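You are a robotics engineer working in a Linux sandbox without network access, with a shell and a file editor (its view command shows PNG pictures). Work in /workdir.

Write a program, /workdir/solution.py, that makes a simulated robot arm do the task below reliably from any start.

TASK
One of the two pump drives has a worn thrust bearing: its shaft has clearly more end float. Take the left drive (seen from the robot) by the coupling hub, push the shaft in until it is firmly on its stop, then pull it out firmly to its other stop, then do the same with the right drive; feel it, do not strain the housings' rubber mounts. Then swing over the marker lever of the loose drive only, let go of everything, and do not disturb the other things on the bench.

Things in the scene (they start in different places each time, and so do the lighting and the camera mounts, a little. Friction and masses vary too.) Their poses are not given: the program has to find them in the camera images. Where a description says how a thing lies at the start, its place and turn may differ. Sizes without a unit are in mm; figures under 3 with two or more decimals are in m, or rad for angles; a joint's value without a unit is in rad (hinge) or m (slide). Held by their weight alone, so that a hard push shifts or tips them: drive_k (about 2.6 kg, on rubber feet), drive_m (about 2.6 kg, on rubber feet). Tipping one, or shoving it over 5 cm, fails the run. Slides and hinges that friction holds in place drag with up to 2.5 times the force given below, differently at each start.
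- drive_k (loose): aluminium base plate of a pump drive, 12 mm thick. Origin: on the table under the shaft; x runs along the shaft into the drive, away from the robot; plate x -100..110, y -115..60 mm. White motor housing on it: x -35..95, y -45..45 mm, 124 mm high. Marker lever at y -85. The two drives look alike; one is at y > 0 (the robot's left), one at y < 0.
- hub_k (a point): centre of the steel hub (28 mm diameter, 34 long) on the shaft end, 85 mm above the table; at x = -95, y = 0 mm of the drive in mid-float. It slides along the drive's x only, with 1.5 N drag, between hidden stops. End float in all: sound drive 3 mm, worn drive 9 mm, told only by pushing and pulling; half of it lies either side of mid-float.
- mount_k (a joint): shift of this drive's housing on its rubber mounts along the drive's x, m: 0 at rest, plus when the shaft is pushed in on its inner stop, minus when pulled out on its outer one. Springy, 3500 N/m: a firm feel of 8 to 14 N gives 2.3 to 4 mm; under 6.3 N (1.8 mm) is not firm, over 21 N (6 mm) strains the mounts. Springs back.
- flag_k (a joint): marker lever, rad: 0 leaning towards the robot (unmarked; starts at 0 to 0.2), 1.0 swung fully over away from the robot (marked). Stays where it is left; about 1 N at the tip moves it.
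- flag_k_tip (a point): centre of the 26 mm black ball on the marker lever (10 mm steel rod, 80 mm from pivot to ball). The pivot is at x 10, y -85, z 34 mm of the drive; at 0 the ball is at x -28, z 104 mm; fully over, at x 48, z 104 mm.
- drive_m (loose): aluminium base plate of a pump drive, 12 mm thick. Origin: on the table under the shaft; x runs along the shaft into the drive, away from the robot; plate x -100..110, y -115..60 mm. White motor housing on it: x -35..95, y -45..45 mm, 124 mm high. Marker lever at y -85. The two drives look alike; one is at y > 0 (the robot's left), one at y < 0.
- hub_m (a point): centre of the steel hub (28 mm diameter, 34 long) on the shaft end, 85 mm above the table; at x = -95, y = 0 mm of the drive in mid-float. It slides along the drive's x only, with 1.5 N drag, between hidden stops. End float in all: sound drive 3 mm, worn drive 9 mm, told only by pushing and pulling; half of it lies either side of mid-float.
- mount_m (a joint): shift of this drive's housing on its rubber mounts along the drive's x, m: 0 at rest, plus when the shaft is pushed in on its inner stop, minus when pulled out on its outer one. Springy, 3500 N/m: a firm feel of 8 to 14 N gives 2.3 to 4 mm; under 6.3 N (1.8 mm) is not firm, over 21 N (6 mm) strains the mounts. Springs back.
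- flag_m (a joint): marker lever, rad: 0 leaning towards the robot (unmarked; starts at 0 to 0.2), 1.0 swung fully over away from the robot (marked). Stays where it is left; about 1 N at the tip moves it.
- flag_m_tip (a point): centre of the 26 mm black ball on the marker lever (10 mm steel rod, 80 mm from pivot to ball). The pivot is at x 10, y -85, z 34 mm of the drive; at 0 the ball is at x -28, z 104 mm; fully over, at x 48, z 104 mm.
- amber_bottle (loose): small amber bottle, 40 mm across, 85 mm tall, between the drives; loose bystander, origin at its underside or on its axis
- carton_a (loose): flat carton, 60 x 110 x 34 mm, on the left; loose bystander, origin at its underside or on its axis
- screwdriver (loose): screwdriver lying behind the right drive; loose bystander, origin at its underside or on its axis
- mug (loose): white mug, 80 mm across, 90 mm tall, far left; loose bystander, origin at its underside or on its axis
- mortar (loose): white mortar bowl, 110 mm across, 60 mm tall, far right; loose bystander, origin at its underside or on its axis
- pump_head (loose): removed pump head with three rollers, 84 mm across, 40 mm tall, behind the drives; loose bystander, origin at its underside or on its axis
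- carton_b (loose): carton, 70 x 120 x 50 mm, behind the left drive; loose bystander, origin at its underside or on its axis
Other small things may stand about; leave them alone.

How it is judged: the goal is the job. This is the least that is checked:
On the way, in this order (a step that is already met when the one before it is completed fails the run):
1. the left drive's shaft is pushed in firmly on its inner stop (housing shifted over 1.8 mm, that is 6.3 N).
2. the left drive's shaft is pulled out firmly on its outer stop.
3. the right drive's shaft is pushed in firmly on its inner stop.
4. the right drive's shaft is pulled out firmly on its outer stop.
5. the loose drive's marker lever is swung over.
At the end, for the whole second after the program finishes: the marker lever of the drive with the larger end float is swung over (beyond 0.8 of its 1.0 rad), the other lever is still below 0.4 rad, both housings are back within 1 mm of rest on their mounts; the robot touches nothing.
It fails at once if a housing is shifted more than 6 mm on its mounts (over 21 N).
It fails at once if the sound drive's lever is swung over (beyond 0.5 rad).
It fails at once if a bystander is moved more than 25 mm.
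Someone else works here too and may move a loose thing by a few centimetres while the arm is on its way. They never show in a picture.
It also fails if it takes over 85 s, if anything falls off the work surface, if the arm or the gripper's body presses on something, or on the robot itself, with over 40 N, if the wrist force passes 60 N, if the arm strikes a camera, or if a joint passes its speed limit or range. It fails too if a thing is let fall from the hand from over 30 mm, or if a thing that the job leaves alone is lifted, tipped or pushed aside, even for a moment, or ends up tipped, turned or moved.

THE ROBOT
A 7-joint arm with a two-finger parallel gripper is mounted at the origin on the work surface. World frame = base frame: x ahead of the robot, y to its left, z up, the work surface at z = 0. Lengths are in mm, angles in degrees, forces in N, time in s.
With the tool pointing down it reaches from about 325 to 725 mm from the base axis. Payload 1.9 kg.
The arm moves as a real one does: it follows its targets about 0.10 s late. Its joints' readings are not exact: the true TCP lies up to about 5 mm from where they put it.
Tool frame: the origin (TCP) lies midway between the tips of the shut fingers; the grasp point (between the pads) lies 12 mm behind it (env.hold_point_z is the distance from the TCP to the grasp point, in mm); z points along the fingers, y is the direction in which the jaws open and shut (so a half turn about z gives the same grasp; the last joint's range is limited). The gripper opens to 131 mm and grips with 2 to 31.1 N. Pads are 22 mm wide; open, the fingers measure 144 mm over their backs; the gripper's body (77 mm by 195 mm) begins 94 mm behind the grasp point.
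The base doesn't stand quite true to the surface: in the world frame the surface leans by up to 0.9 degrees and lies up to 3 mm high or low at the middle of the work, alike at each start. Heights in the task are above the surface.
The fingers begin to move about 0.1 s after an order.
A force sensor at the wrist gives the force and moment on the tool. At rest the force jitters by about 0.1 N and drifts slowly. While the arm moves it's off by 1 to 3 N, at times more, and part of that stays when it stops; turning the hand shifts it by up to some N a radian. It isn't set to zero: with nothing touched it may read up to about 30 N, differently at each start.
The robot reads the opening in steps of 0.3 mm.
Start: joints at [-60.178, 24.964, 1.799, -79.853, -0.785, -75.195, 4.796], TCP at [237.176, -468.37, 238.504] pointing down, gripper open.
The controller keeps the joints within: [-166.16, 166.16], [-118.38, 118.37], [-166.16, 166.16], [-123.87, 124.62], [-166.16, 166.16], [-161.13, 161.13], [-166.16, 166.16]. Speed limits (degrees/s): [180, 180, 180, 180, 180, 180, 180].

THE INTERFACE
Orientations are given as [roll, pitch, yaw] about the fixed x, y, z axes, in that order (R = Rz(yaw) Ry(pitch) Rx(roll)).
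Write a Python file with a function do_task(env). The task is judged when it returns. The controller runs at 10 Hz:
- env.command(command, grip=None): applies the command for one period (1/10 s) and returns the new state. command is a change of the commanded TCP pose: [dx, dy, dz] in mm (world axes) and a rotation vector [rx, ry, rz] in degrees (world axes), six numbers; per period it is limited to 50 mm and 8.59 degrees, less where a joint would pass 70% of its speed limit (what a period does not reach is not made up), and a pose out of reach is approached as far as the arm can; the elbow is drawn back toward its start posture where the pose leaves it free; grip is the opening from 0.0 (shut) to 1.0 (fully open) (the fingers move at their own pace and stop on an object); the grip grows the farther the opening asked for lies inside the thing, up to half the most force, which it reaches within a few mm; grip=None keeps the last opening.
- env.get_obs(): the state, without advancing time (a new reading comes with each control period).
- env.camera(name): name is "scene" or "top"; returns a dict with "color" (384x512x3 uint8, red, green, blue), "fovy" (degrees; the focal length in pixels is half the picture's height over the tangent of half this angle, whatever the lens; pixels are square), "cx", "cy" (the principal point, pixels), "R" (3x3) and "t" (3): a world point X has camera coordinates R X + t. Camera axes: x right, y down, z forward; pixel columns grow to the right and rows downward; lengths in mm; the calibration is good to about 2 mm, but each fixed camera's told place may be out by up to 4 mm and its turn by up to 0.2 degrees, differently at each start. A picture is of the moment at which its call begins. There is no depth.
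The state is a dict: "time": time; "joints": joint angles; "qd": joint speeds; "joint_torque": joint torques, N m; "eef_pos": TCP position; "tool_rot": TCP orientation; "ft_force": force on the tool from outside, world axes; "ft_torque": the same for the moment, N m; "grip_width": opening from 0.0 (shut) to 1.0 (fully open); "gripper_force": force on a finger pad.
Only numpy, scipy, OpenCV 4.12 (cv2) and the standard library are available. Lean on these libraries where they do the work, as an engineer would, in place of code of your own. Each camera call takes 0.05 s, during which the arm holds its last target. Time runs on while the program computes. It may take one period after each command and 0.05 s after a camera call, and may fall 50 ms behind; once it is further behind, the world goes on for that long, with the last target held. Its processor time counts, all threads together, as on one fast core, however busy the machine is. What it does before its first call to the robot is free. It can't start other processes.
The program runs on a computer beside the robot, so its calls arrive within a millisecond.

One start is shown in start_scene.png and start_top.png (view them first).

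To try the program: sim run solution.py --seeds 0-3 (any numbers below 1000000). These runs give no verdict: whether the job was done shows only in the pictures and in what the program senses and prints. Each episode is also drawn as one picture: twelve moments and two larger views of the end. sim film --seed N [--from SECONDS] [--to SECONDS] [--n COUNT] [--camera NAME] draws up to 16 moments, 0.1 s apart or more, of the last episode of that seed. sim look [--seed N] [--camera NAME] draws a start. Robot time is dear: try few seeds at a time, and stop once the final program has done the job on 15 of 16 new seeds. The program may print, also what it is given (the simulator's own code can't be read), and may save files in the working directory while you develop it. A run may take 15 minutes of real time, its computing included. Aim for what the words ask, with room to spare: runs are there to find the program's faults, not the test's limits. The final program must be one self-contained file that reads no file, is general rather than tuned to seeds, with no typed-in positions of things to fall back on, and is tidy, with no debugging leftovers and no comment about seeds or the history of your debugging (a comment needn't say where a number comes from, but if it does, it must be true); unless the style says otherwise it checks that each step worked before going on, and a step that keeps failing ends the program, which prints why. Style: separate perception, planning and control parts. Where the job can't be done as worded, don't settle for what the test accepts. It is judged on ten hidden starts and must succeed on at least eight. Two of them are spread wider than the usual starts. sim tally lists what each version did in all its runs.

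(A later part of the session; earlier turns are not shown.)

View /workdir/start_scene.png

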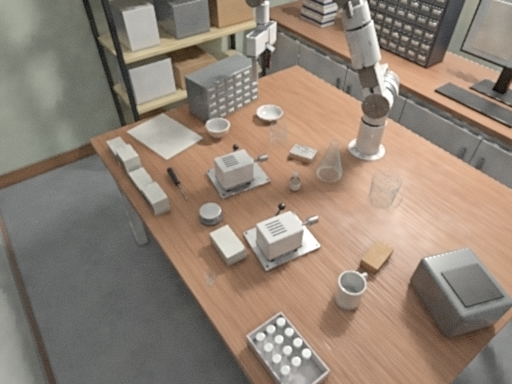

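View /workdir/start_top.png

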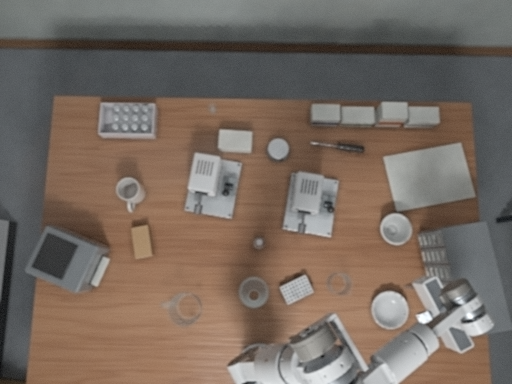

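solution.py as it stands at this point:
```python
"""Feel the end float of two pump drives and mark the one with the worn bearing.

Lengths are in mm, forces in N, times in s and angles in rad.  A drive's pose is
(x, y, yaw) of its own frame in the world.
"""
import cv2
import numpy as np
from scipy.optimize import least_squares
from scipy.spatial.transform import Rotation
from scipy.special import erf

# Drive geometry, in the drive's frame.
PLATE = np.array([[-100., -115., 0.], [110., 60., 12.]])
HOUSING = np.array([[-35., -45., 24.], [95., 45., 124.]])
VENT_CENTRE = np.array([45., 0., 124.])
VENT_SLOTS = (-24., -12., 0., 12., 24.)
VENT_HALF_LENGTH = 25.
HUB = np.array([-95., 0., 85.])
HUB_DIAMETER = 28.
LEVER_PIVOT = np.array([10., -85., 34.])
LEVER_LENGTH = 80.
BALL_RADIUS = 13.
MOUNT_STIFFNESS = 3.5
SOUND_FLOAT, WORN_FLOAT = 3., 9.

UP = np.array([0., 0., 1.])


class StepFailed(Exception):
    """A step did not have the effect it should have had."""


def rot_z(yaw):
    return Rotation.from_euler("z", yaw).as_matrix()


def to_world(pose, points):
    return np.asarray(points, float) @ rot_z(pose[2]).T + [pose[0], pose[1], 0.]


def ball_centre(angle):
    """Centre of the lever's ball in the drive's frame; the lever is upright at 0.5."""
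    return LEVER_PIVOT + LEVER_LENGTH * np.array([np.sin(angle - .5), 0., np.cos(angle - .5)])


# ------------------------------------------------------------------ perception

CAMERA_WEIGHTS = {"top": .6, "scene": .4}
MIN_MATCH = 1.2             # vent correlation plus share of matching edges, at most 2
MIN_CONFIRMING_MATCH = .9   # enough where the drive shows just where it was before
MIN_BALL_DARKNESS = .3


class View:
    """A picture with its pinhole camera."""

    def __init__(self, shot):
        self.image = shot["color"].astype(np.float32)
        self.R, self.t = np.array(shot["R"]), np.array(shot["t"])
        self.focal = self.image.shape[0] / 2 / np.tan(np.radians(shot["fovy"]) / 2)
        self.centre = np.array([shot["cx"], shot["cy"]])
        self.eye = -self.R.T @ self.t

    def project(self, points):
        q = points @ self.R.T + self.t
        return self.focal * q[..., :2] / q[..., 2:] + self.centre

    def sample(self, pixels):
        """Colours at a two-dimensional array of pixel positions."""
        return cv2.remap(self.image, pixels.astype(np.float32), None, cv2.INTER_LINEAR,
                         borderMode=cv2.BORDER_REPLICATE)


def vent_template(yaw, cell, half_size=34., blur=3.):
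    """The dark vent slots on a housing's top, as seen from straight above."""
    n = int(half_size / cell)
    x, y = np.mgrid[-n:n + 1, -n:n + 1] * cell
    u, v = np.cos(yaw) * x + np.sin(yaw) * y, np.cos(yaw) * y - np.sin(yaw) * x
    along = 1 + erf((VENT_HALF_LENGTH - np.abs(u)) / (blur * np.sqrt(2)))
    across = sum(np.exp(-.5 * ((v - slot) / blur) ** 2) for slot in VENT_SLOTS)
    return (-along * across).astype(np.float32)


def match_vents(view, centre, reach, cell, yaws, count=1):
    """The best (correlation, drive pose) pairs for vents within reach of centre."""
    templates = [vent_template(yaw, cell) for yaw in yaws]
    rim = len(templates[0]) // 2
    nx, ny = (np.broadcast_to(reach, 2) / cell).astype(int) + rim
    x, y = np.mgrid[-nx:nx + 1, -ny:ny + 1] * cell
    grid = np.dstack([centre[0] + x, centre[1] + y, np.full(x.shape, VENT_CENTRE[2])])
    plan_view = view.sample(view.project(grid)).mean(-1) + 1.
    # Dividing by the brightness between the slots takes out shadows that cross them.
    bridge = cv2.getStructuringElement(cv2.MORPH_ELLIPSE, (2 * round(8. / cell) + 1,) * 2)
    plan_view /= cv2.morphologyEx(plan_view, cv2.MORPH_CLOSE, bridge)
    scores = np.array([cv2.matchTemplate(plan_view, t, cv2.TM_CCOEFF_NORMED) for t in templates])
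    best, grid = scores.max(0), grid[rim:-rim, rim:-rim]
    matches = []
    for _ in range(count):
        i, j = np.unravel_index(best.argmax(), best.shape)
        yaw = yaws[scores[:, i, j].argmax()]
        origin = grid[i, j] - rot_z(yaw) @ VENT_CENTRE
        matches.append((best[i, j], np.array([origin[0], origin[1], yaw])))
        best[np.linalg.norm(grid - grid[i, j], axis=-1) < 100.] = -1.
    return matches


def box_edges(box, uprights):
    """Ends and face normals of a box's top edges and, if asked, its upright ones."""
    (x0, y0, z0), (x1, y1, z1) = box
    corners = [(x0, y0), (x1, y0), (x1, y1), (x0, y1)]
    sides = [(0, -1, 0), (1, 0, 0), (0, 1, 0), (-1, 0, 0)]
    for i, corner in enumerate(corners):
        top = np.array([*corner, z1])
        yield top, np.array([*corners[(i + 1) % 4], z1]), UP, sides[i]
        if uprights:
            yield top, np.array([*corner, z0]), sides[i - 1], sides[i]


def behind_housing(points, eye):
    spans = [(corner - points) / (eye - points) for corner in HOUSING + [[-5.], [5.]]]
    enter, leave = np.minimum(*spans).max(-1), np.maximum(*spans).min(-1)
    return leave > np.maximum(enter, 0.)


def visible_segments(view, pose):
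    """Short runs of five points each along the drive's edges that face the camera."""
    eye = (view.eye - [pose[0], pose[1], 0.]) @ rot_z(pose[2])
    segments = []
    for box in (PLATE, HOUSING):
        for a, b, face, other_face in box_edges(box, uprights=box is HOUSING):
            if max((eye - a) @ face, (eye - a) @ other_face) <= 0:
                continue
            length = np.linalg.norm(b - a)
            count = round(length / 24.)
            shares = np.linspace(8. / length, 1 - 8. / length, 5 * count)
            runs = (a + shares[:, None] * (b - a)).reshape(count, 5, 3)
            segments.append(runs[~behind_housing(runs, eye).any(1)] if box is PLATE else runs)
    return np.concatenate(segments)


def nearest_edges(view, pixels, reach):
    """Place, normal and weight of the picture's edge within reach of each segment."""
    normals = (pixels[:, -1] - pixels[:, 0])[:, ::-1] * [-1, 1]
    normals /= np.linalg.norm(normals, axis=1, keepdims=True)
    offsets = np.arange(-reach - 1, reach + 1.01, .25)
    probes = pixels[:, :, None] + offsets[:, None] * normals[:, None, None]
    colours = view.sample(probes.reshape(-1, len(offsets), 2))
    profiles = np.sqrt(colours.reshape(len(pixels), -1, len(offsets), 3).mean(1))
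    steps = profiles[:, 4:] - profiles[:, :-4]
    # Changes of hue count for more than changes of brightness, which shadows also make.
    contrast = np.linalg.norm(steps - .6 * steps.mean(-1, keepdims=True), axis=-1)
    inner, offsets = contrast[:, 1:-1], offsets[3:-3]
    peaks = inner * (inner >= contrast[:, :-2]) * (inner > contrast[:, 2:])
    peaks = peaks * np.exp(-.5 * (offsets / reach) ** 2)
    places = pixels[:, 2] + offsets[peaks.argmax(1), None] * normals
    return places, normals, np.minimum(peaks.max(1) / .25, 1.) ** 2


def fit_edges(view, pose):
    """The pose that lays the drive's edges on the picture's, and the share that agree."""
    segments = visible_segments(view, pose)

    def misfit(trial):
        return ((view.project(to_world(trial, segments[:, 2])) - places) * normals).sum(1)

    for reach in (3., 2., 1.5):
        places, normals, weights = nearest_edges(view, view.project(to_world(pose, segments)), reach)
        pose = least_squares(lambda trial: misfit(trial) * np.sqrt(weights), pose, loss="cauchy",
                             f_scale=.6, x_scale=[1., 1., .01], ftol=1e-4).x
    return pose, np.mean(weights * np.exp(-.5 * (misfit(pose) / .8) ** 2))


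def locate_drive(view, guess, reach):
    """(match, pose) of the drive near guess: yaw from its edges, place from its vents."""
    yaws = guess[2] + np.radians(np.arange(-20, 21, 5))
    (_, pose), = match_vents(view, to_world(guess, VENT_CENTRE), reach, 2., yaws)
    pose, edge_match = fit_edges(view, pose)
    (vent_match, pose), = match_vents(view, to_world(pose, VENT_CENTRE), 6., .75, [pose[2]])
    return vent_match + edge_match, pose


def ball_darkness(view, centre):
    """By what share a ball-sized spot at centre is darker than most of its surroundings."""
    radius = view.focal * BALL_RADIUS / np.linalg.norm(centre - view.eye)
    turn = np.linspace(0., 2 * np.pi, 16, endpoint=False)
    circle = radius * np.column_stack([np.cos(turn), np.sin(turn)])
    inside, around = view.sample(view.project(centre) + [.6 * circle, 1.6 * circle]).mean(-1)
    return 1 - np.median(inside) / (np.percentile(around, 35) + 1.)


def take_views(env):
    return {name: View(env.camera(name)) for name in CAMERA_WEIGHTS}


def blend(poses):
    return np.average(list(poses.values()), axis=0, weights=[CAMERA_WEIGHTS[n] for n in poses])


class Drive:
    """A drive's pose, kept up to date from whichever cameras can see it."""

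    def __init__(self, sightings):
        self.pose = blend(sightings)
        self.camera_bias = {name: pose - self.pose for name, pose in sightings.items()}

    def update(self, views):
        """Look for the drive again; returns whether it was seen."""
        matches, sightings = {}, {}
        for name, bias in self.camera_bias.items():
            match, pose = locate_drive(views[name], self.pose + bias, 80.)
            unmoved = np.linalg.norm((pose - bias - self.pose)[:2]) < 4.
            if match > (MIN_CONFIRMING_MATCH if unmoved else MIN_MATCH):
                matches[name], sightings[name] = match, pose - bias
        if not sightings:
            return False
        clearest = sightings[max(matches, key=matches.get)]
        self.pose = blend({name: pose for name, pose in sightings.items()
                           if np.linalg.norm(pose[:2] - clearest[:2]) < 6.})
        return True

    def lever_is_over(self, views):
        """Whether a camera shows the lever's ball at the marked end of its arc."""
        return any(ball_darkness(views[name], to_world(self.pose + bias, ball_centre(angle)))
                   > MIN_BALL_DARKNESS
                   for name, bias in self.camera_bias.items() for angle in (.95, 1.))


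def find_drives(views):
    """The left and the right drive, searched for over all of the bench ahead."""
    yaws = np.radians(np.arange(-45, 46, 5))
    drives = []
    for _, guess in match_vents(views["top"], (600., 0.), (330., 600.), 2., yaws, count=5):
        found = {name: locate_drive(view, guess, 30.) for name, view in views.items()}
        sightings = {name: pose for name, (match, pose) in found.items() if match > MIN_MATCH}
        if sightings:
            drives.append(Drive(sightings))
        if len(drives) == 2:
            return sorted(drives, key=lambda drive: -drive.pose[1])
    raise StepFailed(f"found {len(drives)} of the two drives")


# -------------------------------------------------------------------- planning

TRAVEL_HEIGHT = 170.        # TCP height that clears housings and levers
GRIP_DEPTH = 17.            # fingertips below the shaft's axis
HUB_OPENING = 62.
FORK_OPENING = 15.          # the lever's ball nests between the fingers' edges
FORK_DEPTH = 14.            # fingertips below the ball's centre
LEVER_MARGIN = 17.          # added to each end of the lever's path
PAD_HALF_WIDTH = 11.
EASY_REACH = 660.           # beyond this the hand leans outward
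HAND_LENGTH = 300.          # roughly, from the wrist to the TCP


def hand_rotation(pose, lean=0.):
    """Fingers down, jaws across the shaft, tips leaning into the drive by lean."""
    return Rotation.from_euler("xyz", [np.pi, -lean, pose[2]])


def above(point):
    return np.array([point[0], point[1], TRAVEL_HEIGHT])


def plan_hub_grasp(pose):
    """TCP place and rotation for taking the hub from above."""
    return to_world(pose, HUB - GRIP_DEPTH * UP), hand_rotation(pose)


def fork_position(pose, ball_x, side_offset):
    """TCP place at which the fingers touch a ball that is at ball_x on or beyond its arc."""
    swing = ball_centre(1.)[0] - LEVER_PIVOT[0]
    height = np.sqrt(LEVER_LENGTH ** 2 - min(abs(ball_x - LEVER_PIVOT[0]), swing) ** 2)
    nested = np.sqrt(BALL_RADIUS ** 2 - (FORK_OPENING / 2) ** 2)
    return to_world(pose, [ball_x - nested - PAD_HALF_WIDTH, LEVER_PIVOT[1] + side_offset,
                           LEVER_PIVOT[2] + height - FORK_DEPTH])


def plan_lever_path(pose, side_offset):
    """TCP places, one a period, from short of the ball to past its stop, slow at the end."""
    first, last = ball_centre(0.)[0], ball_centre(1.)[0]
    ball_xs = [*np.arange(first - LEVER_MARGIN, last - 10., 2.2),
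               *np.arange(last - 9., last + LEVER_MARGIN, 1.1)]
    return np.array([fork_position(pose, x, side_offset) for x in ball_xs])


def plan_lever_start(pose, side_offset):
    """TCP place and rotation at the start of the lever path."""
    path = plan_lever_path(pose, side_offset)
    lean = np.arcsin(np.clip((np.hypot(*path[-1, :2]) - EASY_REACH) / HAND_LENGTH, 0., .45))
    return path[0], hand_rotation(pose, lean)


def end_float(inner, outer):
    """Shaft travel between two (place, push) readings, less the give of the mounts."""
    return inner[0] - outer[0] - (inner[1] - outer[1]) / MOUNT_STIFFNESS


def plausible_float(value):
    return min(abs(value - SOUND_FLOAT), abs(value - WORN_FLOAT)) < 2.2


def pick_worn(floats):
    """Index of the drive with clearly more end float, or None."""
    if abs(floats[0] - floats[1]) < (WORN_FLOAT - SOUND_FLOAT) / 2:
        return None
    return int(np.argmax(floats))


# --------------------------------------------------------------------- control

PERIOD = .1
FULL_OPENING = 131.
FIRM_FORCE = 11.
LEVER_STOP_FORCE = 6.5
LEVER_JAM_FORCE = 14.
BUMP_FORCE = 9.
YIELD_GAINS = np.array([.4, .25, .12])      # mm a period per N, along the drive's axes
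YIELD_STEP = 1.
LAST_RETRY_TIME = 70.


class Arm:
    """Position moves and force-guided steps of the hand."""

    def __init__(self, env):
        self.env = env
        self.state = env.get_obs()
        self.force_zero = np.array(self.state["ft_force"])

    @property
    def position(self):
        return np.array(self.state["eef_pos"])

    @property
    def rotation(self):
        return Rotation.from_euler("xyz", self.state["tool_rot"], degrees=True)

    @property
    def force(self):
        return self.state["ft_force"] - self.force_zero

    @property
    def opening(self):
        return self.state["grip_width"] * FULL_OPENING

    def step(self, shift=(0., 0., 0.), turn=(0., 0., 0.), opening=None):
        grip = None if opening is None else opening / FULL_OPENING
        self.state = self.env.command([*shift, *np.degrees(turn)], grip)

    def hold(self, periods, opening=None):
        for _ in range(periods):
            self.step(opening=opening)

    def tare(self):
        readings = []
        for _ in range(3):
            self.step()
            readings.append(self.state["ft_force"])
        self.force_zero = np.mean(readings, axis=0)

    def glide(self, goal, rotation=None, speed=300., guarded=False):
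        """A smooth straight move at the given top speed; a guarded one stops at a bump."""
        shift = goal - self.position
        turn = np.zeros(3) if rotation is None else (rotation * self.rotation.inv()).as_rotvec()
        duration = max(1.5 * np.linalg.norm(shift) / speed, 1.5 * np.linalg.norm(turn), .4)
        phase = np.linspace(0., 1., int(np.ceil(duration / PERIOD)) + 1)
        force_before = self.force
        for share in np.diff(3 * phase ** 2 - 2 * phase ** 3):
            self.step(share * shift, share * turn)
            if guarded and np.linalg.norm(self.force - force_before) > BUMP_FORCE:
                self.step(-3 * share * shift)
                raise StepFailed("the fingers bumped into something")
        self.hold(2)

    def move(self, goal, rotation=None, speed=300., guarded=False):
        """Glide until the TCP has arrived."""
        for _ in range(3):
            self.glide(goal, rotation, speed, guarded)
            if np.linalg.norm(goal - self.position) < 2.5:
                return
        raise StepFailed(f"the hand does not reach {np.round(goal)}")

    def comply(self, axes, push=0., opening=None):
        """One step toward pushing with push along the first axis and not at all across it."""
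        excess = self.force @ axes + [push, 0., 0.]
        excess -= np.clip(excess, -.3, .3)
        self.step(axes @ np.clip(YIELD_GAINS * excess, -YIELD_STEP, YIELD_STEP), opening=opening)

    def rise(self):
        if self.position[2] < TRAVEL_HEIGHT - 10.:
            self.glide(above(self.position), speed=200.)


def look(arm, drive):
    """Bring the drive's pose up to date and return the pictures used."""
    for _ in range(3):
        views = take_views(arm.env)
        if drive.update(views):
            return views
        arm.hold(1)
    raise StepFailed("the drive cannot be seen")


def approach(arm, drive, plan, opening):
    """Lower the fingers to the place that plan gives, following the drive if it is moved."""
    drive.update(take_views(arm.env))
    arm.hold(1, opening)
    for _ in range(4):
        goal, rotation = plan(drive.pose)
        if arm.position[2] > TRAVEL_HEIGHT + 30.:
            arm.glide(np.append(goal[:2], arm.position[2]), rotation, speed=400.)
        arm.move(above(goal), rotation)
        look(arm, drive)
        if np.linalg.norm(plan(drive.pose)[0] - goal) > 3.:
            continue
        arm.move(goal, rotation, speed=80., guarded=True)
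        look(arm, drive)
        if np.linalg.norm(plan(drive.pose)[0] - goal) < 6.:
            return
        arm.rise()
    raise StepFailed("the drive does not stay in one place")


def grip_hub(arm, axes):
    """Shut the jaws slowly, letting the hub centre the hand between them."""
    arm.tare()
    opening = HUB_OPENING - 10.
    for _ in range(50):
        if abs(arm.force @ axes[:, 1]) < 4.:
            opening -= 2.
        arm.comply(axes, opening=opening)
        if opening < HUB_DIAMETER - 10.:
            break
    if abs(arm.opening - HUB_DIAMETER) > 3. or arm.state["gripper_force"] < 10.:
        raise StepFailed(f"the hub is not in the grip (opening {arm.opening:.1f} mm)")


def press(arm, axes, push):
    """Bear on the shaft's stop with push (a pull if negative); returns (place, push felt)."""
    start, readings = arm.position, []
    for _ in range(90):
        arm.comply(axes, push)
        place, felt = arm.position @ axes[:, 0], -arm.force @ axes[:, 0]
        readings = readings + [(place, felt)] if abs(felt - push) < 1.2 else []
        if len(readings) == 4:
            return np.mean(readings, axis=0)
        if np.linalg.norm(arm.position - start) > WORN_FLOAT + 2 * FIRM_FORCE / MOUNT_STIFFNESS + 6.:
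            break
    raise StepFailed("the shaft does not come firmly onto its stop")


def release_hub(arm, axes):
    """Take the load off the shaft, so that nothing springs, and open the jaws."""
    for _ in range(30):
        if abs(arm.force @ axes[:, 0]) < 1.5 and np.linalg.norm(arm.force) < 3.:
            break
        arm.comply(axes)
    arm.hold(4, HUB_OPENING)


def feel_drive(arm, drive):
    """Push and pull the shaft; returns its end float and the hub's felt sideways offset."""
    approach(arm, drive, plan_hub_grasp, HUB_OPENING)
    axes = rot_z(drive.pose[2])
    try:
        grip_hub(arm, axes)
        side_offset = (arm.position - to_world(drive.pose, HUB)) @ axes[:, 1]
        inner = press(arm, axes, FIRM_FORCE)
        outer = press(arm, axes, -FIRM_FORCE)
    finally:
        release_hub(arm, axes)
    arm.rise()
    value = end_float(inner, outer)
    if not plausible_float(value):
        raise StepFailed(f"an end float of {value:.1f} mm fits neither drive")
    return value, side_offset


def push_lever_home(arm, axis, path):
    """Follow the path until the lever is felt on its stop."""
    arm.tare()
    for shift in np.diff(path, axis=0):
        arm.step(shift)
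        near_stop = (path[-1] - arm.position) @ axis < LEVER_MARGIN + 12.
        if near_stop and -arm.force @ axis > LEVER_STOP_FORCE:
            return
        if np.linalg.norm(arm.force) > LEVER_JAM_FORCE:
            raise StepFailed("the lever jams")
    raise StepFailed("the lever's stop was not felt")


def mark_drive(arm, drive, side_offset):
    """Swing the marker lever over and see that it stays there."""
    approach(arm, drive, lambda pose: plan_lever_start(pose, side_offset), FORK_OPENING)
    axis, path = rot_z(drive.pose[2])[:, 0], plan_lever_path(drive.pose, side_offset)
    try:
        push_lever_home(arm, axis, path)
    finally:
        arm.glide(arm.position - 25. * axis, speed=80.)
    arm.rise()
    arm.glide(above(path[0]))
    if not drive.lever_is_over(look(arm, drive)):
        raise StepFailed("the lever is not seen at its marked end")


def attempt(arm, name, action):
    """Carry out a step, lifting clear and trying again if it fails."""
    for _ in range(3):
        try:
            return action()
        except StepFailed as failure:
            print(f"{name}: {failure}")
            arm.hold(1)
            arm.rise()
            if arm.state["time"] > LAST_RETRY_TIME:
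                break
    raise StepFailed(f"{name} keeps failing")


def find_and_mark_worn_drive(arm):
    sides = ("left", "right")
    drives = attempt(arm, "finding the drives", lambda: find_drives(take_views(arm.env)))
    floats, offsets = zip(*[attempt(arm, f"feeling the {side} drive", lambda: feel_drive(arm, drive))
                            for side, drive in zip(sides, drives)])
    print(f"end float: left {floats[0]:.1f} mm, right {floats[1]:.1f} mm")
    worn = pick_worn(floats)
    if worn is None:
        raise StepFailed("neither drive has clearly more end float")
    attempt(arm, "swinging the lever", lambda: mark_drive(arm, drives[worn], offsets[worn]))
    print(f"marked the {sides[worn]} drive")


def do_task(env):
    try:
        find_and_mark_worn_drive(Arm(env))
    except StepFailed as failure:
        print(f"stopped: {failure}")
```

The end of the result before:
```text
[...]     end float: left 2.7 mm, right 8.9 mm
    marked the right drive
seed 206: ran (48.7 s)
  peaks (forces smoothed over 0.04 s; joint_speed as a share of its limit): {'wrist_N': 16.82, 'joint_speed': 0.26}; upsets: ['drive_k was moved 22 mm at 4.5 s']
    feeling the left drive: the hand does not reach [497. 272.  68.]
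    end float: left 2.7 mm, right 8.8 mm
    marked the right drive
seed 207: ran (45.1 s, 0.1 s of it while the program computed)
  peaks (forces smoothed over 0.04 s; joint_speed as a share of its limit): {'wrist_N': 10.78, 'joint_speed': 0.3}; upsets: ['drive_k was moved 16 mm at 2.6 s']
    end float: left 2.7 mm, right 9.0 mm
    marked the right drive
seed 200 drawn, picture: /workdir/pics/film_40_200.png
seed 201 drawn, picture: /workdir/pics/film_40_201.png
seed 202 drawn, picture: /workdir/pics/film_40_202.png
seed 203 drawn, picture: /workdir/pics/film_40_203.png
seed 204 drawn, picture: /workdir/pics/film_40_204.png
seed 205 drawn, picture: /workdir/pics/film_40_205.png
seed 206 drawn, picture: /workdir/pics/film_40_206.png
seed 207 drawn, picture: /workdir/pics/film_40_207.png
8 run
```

```bash
cd /workdir; sim film --seed 206 --from 3.6 --to 9.1 --n 12 --camera scene
```

```text
picture: /workdir/pics/part_1_206.png
```

View /workdir/pics/part_1_206.png

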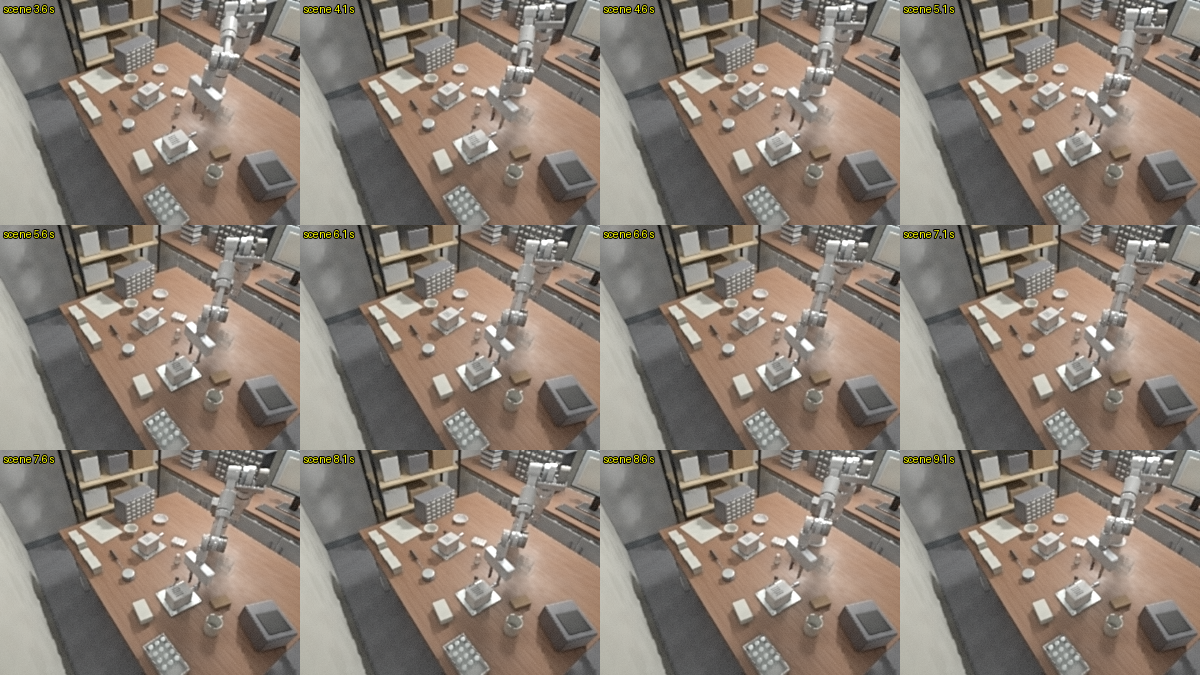

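```bash
cd /workdir; python3 - <<'E'
s=open('part_ctl.py').read()
a=s.index('def approach');b=s.index('def grip_hub')
s=s[:a]+'''def descend(arm, drive, plan):
    """Go down in two stages, looking before and after each; False if the drive was moved."""
    goal, rotation = plan(drive.pose)
    for height in (LAST_LOOK_HEIGHT, 0., None):
        look(arm, drive)
        former, (goal, rotation) = goal, plan(drive.pose)
        if np.linalg.norm(goal - former) > 6.:
            return False
        if height is not None:
            arm.move(goal + height * UP, rotation, speed=80., guarded=True)
    return True


def approach(arm, drive, plan, opening):
    """Bring the fingers to the place that plan gives, following the drive if it is moved."""
    drive.update(take_views(arm.env))
    arm.hold(1, opening)
    for _ in range(4):
        goal, rotation = plan(drive.pose)
        if arm.position[2] > TRAVEL_HEIGHT + 30.:
            arm.glide(np.append(goal[:2], arm.position[2]), rotation, speed=400.)
        arm.move(above(goal), rotation)
        if descend(arm, drive, plan):
            return
        arm.rise()
    raise StepFailed("the drive does not stay in one place")


'''+s[b:]
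for a,b in [("GRIP_DEPTH = 17.","LAST_LOOK_HEIGHT = 44.      # above a goal, with the fingertips still clear of hub and ball\nGRIP_DEPTH = 17."),
('''speed=300., guarded=False):
        """A smooth straight move at the given top speed; a guarded one stops at a bump."""''','''speed=300., free_force=None):
        """A smooth straight move; given free_force, it stops when the force departs from that."""'''),
("        force_before = self.force\n",""),
("if guarded and np.linalg.norm(self.force - force_before) > BUMP_FORCE:","if free_force is not None and np.linalg.norm(self.force - free_force) > BUMP_FORCE:"),
('''"""Glide until the TCP has arrived."""
''','''"""Glide until the TCP has arrived; a guarded move stops at a bump."""
        free_force = self.force if guarded else None
'''),
("self.glide(goal, rotation, speed, guarded)","self.glide(goal, rotation, speed, free_force)"),
("BUMP_FORCE = 9.","BUMP_FORCE = 8.")]:
    assert s.count(a)==1,a; s=s.replace(a,b)
open('part_ctl.py','w').write(s)
E
cat part_perc.py part_ctl.py > solution.py; sim run solution.py --seeds 206 | grep -v printed:;  sim run solution.py --seeds 300-307 | grep -v printed:
```

```text
seed 206: ran (47.43 s, 0.12 s of it while the program computed)
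  peaks (forces smoothed over 0.04 s; joint_speed as a share of its limit): {'wrist_N': 10.75, 'joint_speed': 0.27}; upsets: ['drive_k was moved 22 mm at 4.5 s']
    end float: left 2.7 mm, right 9.0 mm
    marked the right drive
seed 206 drawn, picture: /workdir/pics/film_41_206.png
1 run
seed 300: ran (44.83 s, 0.13 s of it while the program computed)
  peaks (forces smoothed over 0.04 s; joint_speed as a share of its limit): {'wrist_N': 10.6, 'joint_speed': 0.24}; upsets: ['drive_k was moved 15 mm at 18.2 s']
    end float: left 8.8 mm, right 2.9 mm
    marked the left drive
seed 301: ran (45.8 s)
  peaks (forces smoothed over 0.04 s; joint_speed as a share of its limit): {'wrist_N': 10.51, 'joint_speed': 0.31}; upsets: ['drive_k was moved 23 mm at 18.0 s']
    end float: left 8.7 mm, right 2.9 mm
    marked the left drive
seed 302: ran (45.26 s, 0.06 s of it while the program computed)
  peaks (forces smoothed over 0.04 s; joint_speed as a share of its limit): {'wrist_N': 13.88, 'joint_speed': 0.24}; upsets: ['drive_k was moved 35 mm at 18.2 s']
    end float: left 8.7 mm, right 2.9 mm
    marked the left drive
seed 303: ran (45.74 s, 0.14 s of it while the program computed)
  peaks (forces smoothed over 0.04 s; joint_speed as a share of its limit): {'wrist_N': 11.19, 'joint_speed': 0.29}
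    end float: left 8.7 mm, right 2.8 mm
    marked the left drive
seed 304: ran (45.08 s, 0.08 s of it while the program computed)
  peaks (forces smoothed over 0.04 s; joint_speed as a share of its limit): {'wrist_N': 10.64, 'joint_speed': 0.28}
    end float: left 2.7 mm, right 8.8 mm
    marked the right drive
seed 305: ran (46.68 s, 0.08 s of it while the program computed)
  peaks (forces smoothed over 0.04 s; joint_speed as a share of its limit): {'wrist_N': 10.65, 'joint_speed': 0.28}; upsets: ['drive_k was moved 32 mm at 1.4 s']
    end float: left 8.8 mm, right 3.0 mm
    marked the left drive
seed 306: ran (45.19 s, 0.09 s of it while the program computed)
  peaks (forces smoothed over 0.04 s; joint_speed as a share of its limit): {'wrist_N': 10.85, 'joint_speed': 0.34}; upsets: ['drive_k was moved 31 mm at 2.3 s']
    end float: left 8.8 mm, right 2.8 mm
    marked the left drive
seed 307: ran (43.77 s, 0.07 s of it while the program computed)
  peaks (forces smoothed over 0.04 s; joint_speed as a share of its limit): {'wrist_N': 10.47, 'joint_speed': 0.25}
    end float: left 2.7 mm, right 8.9 mm
    marked the right drive
seed 300 drawn, picture: /workdir/pics/film_49_300.png
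seed 301 drawn, picture: /workdir/pics/film_49_301.png
seed 302 drawn, picture: /workdir/pics/film_49_302.png
seed 303 drawn, picture: /workdir/pics/film_49_303.png
seed 304 drawn, picture: /workdir/pics/film_49_304.png
seed 305 drawn, picture: /workdir/pics/film_49_305.png
seed 306 drawn, picture: /workdir/pics/film_49_306.png
seed 307 drawn, picture: /workdir/pics/film_49_307.png
8 run
```

```bash
cd /workdir; sim run solution.py --seeds 308-315 | grep -v -e printed: -e drawn; python3 - <<'E'
import cv2,glob,numpy as np
T=[]
for s in range(300,316):
    im=cv2.imread(glob.glob(f'pics/film_*_{s}.png')[0]);t=cv2.resize(im[675+110:675+340,600+170:600+430],None,fx=1.9,fy=1.9,interpolation=cv2.INTER_CUBIC);cv2.putText(t,str(s),(5,25),0,.8,(0,255,0),2);T.append(t)
cv2.imwrite('a.png',np.vstack([np.hstack(T[i:i+4]) for i in range(0,16,4)]))
E
sim tally; sed -n '/- planning/,$p' solution.py; python3 -m pyflakes solution.py
```

View /workdir/a.png

```text
seed 308: ran (46.3 s)
  peaks (forces smoothed over 0.04 s; joint_speed as a share of its limit): {'wrist_N': 10.9, 'joint_speed': 0.24}; upsets: ['drive_k was moved 21 mm at 18.4 s']
    end float: left 8.7 mm, right 2.9 mm
    marked the left drive
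seed 309: ran (48.06 s, 0.06 s of it while the program computed)
  peaks (forces smoothed over 0.04 s; joint_speed as a share of its limit): {'wrist_N': 10.46, 'joint_speed': 0.25}
    end float: left 2.7 mm, right 8.9 mm
    marked the right drive
seed 310: ran (48.98 s, 0.17 s of it while the program computed)
  peaks (forces smoothed over 0.04 s; joint_speed as a share of its limit): {'wrist_N': 10.7, 'joint_speed': 0.25}
    end float: left 2.7 mm, right 8.8 mm
    marked the right drive
seed 311: ran (43.68 s, 0.08 s of it while the program computed)
  peaks (forces smoothed over 0.04 s; joint_speed as a share of its limit): {'wrist_N': 10.6, 'joint_speed': 0.26}
    end float: left 8.8 mm, right 2.8 mm
    marked the left drive
seed 312: ran (47.68 s, 0.17 s of it while the program computed)
  peaks (forces smoothed over 0.04 s; joint_speed as a share of its limit): {'wrist_N': 10.68, 'joint_speed': 0.27}; upsets: ['drive_k was moved 31 mm at 4.2 s']
    end float: left 2.7 mm, right 9.0 mm
    marked the right drive
seed 313: ran (46.91 s, 0.11 s of it while the program computed)
  peaks (forces smoothed over 0.04 s; joint_speed as a share of its limit): {'wrist_N': 10.76, 'joint_speed': 0.26}; upsets: ['drive_k was moved 16 mm at 18.8 s']
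    end float: left 8.8 mm, right 2.8 mm
    marked the left drive
seed 314: ran (44.17 s, 0.07 s of it while the program computed)
  peaks (forces smoothed over 0.04 s; joint_speed as a share of its limit): {'wrist_N': 10.8, 'joint_speed': 0.24}; upsets: ['drive_k was moved 18 mm at 17.5 s']
    end float: left 8.8 mm, right 2.9 mm
    marked the left drive
seed 315: ran (43.87 s, 0.07 s of it while the program computed)
  peaks (forces smoothed over 0.04 s; joint_speed as a share of its limit): {'wrist_N': 10.62, 'joint_speed': 0.28}
    end float: left 2.7 mm, right 8.9 mm
    marked the right drive
8 run
version 1, probe.py: 2 runs, on seeds 0-1; peak wrist force 0 N, highest fall 0 mm, largest shift of a thing to be left alone 0 mm
version 2, probe.py: 14 runs, on seeds 2-15; peak wrist force 0 N, highest fall 0 mm, largest shift of a thing to be left alone 0 mm
version 3, exp1.py: 1 runs, on seeds 3; peak wrist force 15 N, highest fall 0 mm, largest shift of a thing to be left alone 0 mm
version 4, dev.py: 2 runs, on seeds 3-4; peak wrist force 11 N, highest fall 0 mm, largest shift of a thing to be left alone 0 mm
version 5, dev.py: 4 runs, on seeds 11-14; peak wrist force 13 N, highest fall 0 mm, largest shift of a thing to be left alone 0 mm
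version 6, solution.py: 8 runs, on seeds 100-107; peak wrist force 12 N, highest fall 0 mm, largest shift of a thing to be left alone 0 mm
version 7, dev.py: 1 runs, on seeds 107; peak wrist force 11 N, highest fall 0 mm, largest shift of a thing to be left alone 0 mm
version 8, solution.py: 8 runs, on seeds 200-207; peak wrist force 17 N, highest fall 0 mm, largest shift of a thing to be left alone 0 mm
version 9, solution.py as it stands: 17 runs, on seeds 206,300-315; peak wrist force 14 N, highest fall 0 mm, largest shift of a thing to be left alone 0 mm
# -------------------------------------------------------------------- planning

TRAVEL_HEIGHT = 170.        # TCP height that clears housings and levers
LAST_LOOK_HEIGHT = 44.      # above a goal, with the fingertips still clear of hub and ball
GRIP_DEPTH = 17.            # fingertips below the shaft's axis
HUB_OPENING = 62.
FORK_OPENING = 15.          # the lever's ball nests between the fingers' edges
FORK_DEPTH = 14.            # fingertips below the ball's centre
LEVER_MARGIN = 17.          # added to each end of the lever's path
PAD_HALF_WIDTH = 11.
EASY_REACH = 660.           # beyond this the hand leans outward
HAND_LENGTH = 300.          # roughly, from the wrist to the TCP


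def hand_rotation(pose, lean=0.):
    """Fingers down, jaws across the shaft, tips leaning into the drive by lean."""
    return Rotation.from_euler("xyz", [np.pi, -lean, pose[2]])


def above(point):
    return np.array([point[0], point[1], TRAVEL_HEIGHT])


def plan_hub_grasp(pose):
    """TCP place and rotation for taking the hub from above."""
    return to_world(pose, HUB - GRIP_DEPTH * UP), hand_rotation(pose)


def fork_position(pose, ball_x, side_offset):
    """TCP place at which the fingers touch a ball that is at ball_x on or beyond its arc."""
    swing = ball_centre(1.)[0] - LEVER_PIVOT[0]
    height = np.sqrt(LEVER_LENGTH ** 2 - min(abs(ball_x - LEVER_PIVOT[0]), swing) ** 2)
    nested = np.sqrt(BALL_RADIUS ** 2 - (FORK_OPENING / 2) ** 2)
    return to_world(pose, [ball_x - nested - PAD_HALF_WIDTH, LEVER_PIVOT[1] + side_offset,
                           LEVER_PIVOT[2] + height - FORK_DEPTH])


def plan_lever_path(pose, side_offset):
    """TCP places, one a period, from short of the ball to past its stop, slow at the end."""
    first, last = ball_centre(0.)[0], ball_centre(1.)[0]
    ball_xs = [*np.arange(first - LEVER_MARGIN, last - 10., 2.2),
               *np.arange(last - 9., last + LEVER_MARGIN, 1.1)]
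    return np.array([fork_position(pose, x, side_offset) for x in ball_xs])


def plan_lever_start(pose, side_offset):
    """TCP place and rotation at the start of the lever path."""
    path = plan_lever_path(pose, side_offset)
    lean = np.arcsin(np.clip((np.hypot(*path[-1, :2]) - EASY_REACH) / HAND_LENGTH, 0., .45))
    return path[0], hand_rotation(pose, lean)


def end_float(inner, outer):
    """Shaft travel between two (place, push) readings, less the give of the mounts."""
    return inner[0] - outer[0] - (inner[1] - outer[1]) / MOUNT_STIFFNESS


def plausible_float(value):
    return min(abs(value - SOUND_FLOAT), abs(value - WORN_FLOAT)) < 2.2


def pick_worn(floats):
    """Index of the drive with clearly more end float, or None."""
    if abs(floats[0] - floats[1]) < (WORN_FLOAT - SOUND_FLOAT) / 2:
        return None
    return int(np.argmax(floats))


# --------------------------------------------------------------------- control

PERIOD = .1
FULL_OPENING = 131.
FIRM_FORCE = 11.
LEVER_STOP_FORCE = 6.5
LEVER_JAM_FORCE = 14.
BUMP_FORCE = 8.
YIELD_GAINS = np.array([.4, .25, .12])      # mm a period per N, along the drive's axes
YIELD_STEP = 1.
LAST_RETRY_TIME = 70.


class Arm:
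    """Position moves and force-guided steps of the hand."""

    def __init__(self, env):
        self.env = env
        self.state = env.get_obs()
        self.force_zero = np.array(self.state["ft_force"])

    @property
    def position(self):
        return np.array(self.state["eef_pos"])

    @property
    def rotation(self):
        return Rotation.from_euler("xyz", self.state["tool_rot"], degrees=True)

    @property
    def force(self):
        return self.state["ft_force"] - self.force_zero

    @property
    def opening(self):
        return self.state["grip_width"] * FULL_OPENING

    def step(self, shift=(0., 0., 0.), turn=(0., 0., 0.), opening=None):
        grip = None if opening is None else opening / FULL_OPENING
        self.state = self.env.command([*shift, *np.degrees(turn)], grip)

    def hold(self, periods, opening=None):
        for _ in range(periods):
            self.step(opening=opening)

    def tare(self):
        readings = []
        for _ in range(3):
            self.step()
            readings.append(self.state["ft_force"])
        self.force_zero = np.mean(readings, axis=0)

    def glide(self, goal, rotation=None, speed=300., free_force=None):
        """A smooth straight move; given free_force, it stops when the force departs from that."""
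        shift = goal - self.position
        turn = np.zeros(3) if rotation is None else (rotation * self.rotation.inv()).as_rotvec()
        duration = max(1.5 * np.linalg.norm(shift) / speed, 1.5 * np.linalg.norm(turn), .4)
        phase = np.linspace(0., 1., int(np.ceil(duration / PERIOD)) + 1)
        for share in np.diff(3 * phase ** 2 - 2 * phase ** 3):
            self.step(share * shift, share * turn)
            if free_force is not None and np.linalg.norm(self.force - free_force) > BUMP_FORCE:
                self.step(-3 * share * shift)
                raise StepFailed("the fingers bumped into something")
        self.hold(2)

    def move(self, goal, rotation=None, speed=300., guarded=False):
        """Glide until the TCP has arrived; a guarded move stops at a bump."""
        free_force = self.force if guarded else None
        for _ in range(3):
            self.glide(goal, rotation, speed, free_force)
            if np.linalg.norm(goal - self.position) < 2.5:
                return
        raise StepFailed(f"the hand does not reach {np.round(goal)}")

    def comply(self, axes, push=0., opening=None):
        """One step toward pushing with push along the first axis and not at all across it."""
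        excess = self.force @ axes + [push, 0., 0.]
        excess -= np.clip(excess, -.3, .3)
        self.step(axes @ np.clip(YIELD_GAINS * excess, -YIELD_STEP, YIELD_STEP), opening=opening)

    def rise(self):
        if self.position[2] < TRAVEL_HEIGHT - 10.:
            self.glide(above(self.position), speed=200.)


def look(arm, drive):
    """Bring the drive's pose up to date and return the pictures used."""
    for _ in range(3):
        views = take_views(arm.env)
        if drive.update(views):
            return views
        arm.hold(1)
    raise StepFailed("the drive cannot be seen")


def descend(arm, drive, plan):
    """Go down in two stages, looking before and after each; False if the drive was moved."""
    goal, rotation = plan(drive.pose)
    for height in (LAST_LOOK_HEIGHT, 0., None):
        look(arm, drive)
        former, (goal, rotation) = goal, plan(drive.pose)
        if np.linalg.norm(goal - former) > 6.:
            return False
        if height is not None:
            arm.move(goal + height * UP, rotation, speed=80., guarded=True)
    return True


def approach(arm, drive, plan, opening):
    """Bring the fingers to the place that plan gives, following the drive if it is moved."""
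    drive.update(take_views(arm.env))
    arm.hold(1, opening)
    for _ in range(4):
        goal, rotation = plan(drive.pose)
        if arm.position[2] > TRAVEL_HEIGHT + 30.:
            arm.glide(np.append(goal[:2], arm.position[2]), rotation, speed=400.)
        arm.move(above(goal), rotation)
        if descend(arm, drive, plan):
            return
        arm.rise()
    raise StepFailed("the drive does not stay in one place")


def grip_hub(arm, axes):
    """Shut the jaws slowly, letting the hub centre the hand between them."""
    arm.tare()
    opening = HUB_OPENING - 10.
    for _ in range(50):
        if abs(arm.force @ axes[:, 1]) < 4.:
            opening -= 2.
        arm.comply(axes, opening=opening)
        if opening < HUB_DIAMETER - 10.:
            break
    if abs(arm.opening - HUB_DIAMETER) > 3. or arm.state["gripper_force"] < 10.:
        raise StepFailed(f"the hub is not in the grip (opening {arm.opening:.1f} mm)")


def press(arm, axes, push):
    """Bear on the shaft's stop with push (a pull if negative); returns (place, push felt)."""
    start, readings = arm.position, []
    for _ in range(90):
        arm.comply(axes, push)
        place, felt = arm.position @ axes[:, 0], -arm.force @ axes[:, 0]
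        readings = readings + [(place, felt)] if abs(felt - push) < 1.2 else []
        if len(readings) == 4:
            return np.mean(readings, axis=0)
        if np.linalg.norm(arm.position - start) > WORN_FLOAT + 2 * FIRM_FORCE / MOUNT_STIFFNESS + 6.:
            break
    raise StepFailed("the shaft does not come firmly onto its stop")


def release_hub(arm, axes):
    """Take the load off the shaft, so that nothing springs, and open the jaws."""
    for _ in range(30):
        if abs(arm.force @ axes[:, 0]) < 1.5 and np.linalg.norm(arm.force) < 3.:
            break
        arm.comply(axes)
    arm.hold(4, HUB_OPENING)


def feel_drive(arm, drive):
    """Push and pull the shaft; returns its end float and the hub's felt sideways offset."""
    approach(arm, drive, plan_hub_grasp, HUB_OPENING)
    axes = rot_z(drive.pose[2])
    try:
        grip_hub(arm, axes)
        side_offset = (arm.position - to_world(drive.pose, HUB)) @ axes[:, 1]
        inner = press(arm, axes, FIRM_FORCE)
        outer = press(arm, axes, -FIRM_FORCE)
    finally:
        release_hub(arm, axes)
    arm.rise()
    value = end_float(inner, outer)
    if not plausible_float(value):
        raise StepFailed(f"an end float of {value:.1f} mm fits neither drive")
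    return value, side_offset


def push_lever_home(arm, axis, path):
    """Follow the path until the lever is felt on its stop."""
    arm.tare()
    for shift in np.diff(path, axis=0):
        arm.step(shift)
        near_stop = (path[-1] - arm.position) @ axis < LEVER_MARGIN + 12.
        if near_stop and -arm.force @ axis > LEVER_STOP_FORCE:
            return
        if np.linalg.norm(arm.force) > LEVER_JAM_FORCE:
            raise StepFailed("the lever jams")
    raise StepFailed("the lever's stop was not felt")


def mark_drive(arm, drive, side_offset):
    """Swing the marker lever over and see that it stays there."""
    approach(arm, drive, lambda pose: plan_lever_start(pose, side_offset), FORK_OPENING)
    axis, path = rot_z(drive.pose[2])[:, 0], plan_lever_path(drive.pose, side_offset)
    try:
        push_lever_home(arm, axis, path)
    finally:
        arm.glide(arm.position - 25. * axis, speed=80.)
    arm.rise()
    arm.glide(above(path[0]))
    if not drive.lever_is_over(look(arm, drive)):
        raise StepFailed("the lever is not seen at its marked end")


def attempt(arm, name, action):
    """Carry out a step, lifting clear and trying again if it fails."""
    for _ in range(3):
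        try:
            return action()
        except StepFailed as failure:
            print(f"{name}: {failure}")
            arm.hold(1)
            arm.rise()
            if arm.state["time"] > LAST_RETRY_TIME:
                break
    raise StepFailed(f"{name} keeps failing")


def find_and_mark_worn_drive(arm):
    sides = ("left", "right")
    drives = attempt(arm, "finding the drives", lambda: find_drives(take_views(arm.env)))
    floats, offsets = zip(*[attempt(arm, f"feeling the {side} drive", lambda: feel_drive(arm, drive))
                            for side, drive in zip(sides, drives)])
    print(f"end float: left {floats[0]:.1f} mm, right {floats[1]:.1f} mm")
    worn = pick_worn(floats)
    if worn is None:
        raise StepFailed("neither drive has clearly more end float")
    attempt(arm, "swinging the lever", lambda: mark_drive(arm, drives[worn], offsets[worn]))
    print(f"marked the {sides[worn]} drive")


def do_task(env):
    try:
        find_and_mark_worn_drive(Arm(env))
    except StepFailed as failure:
        print(f"stopped: {failure}")
```

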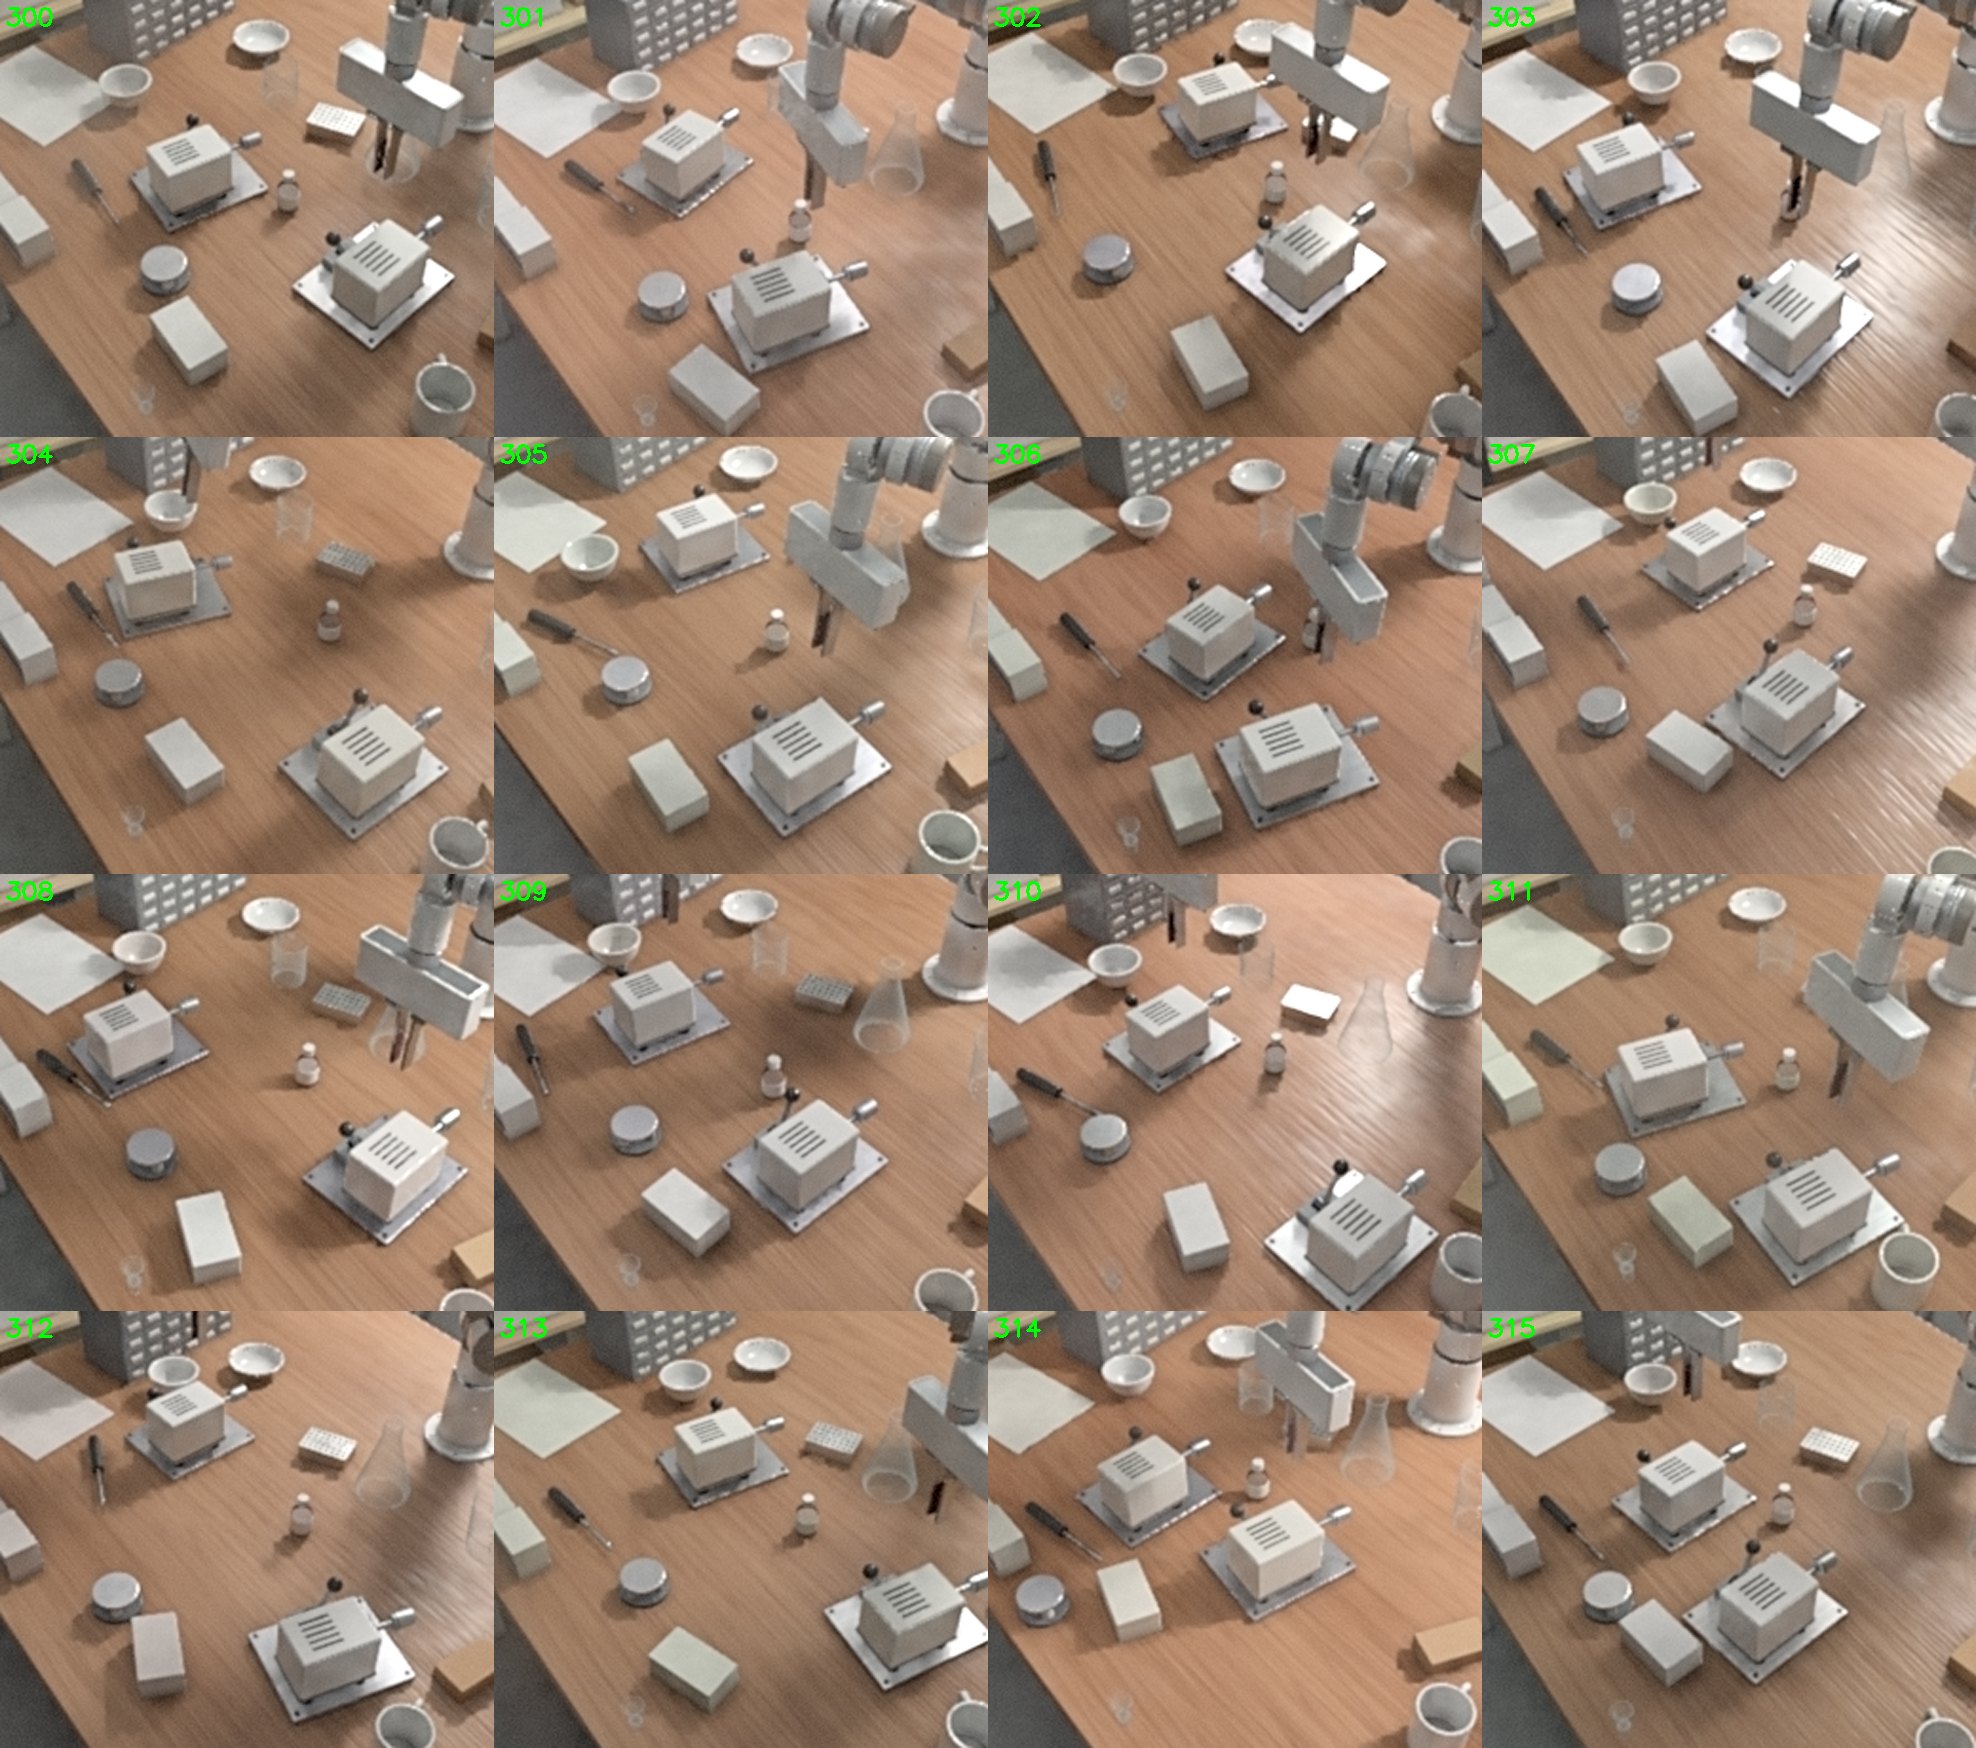

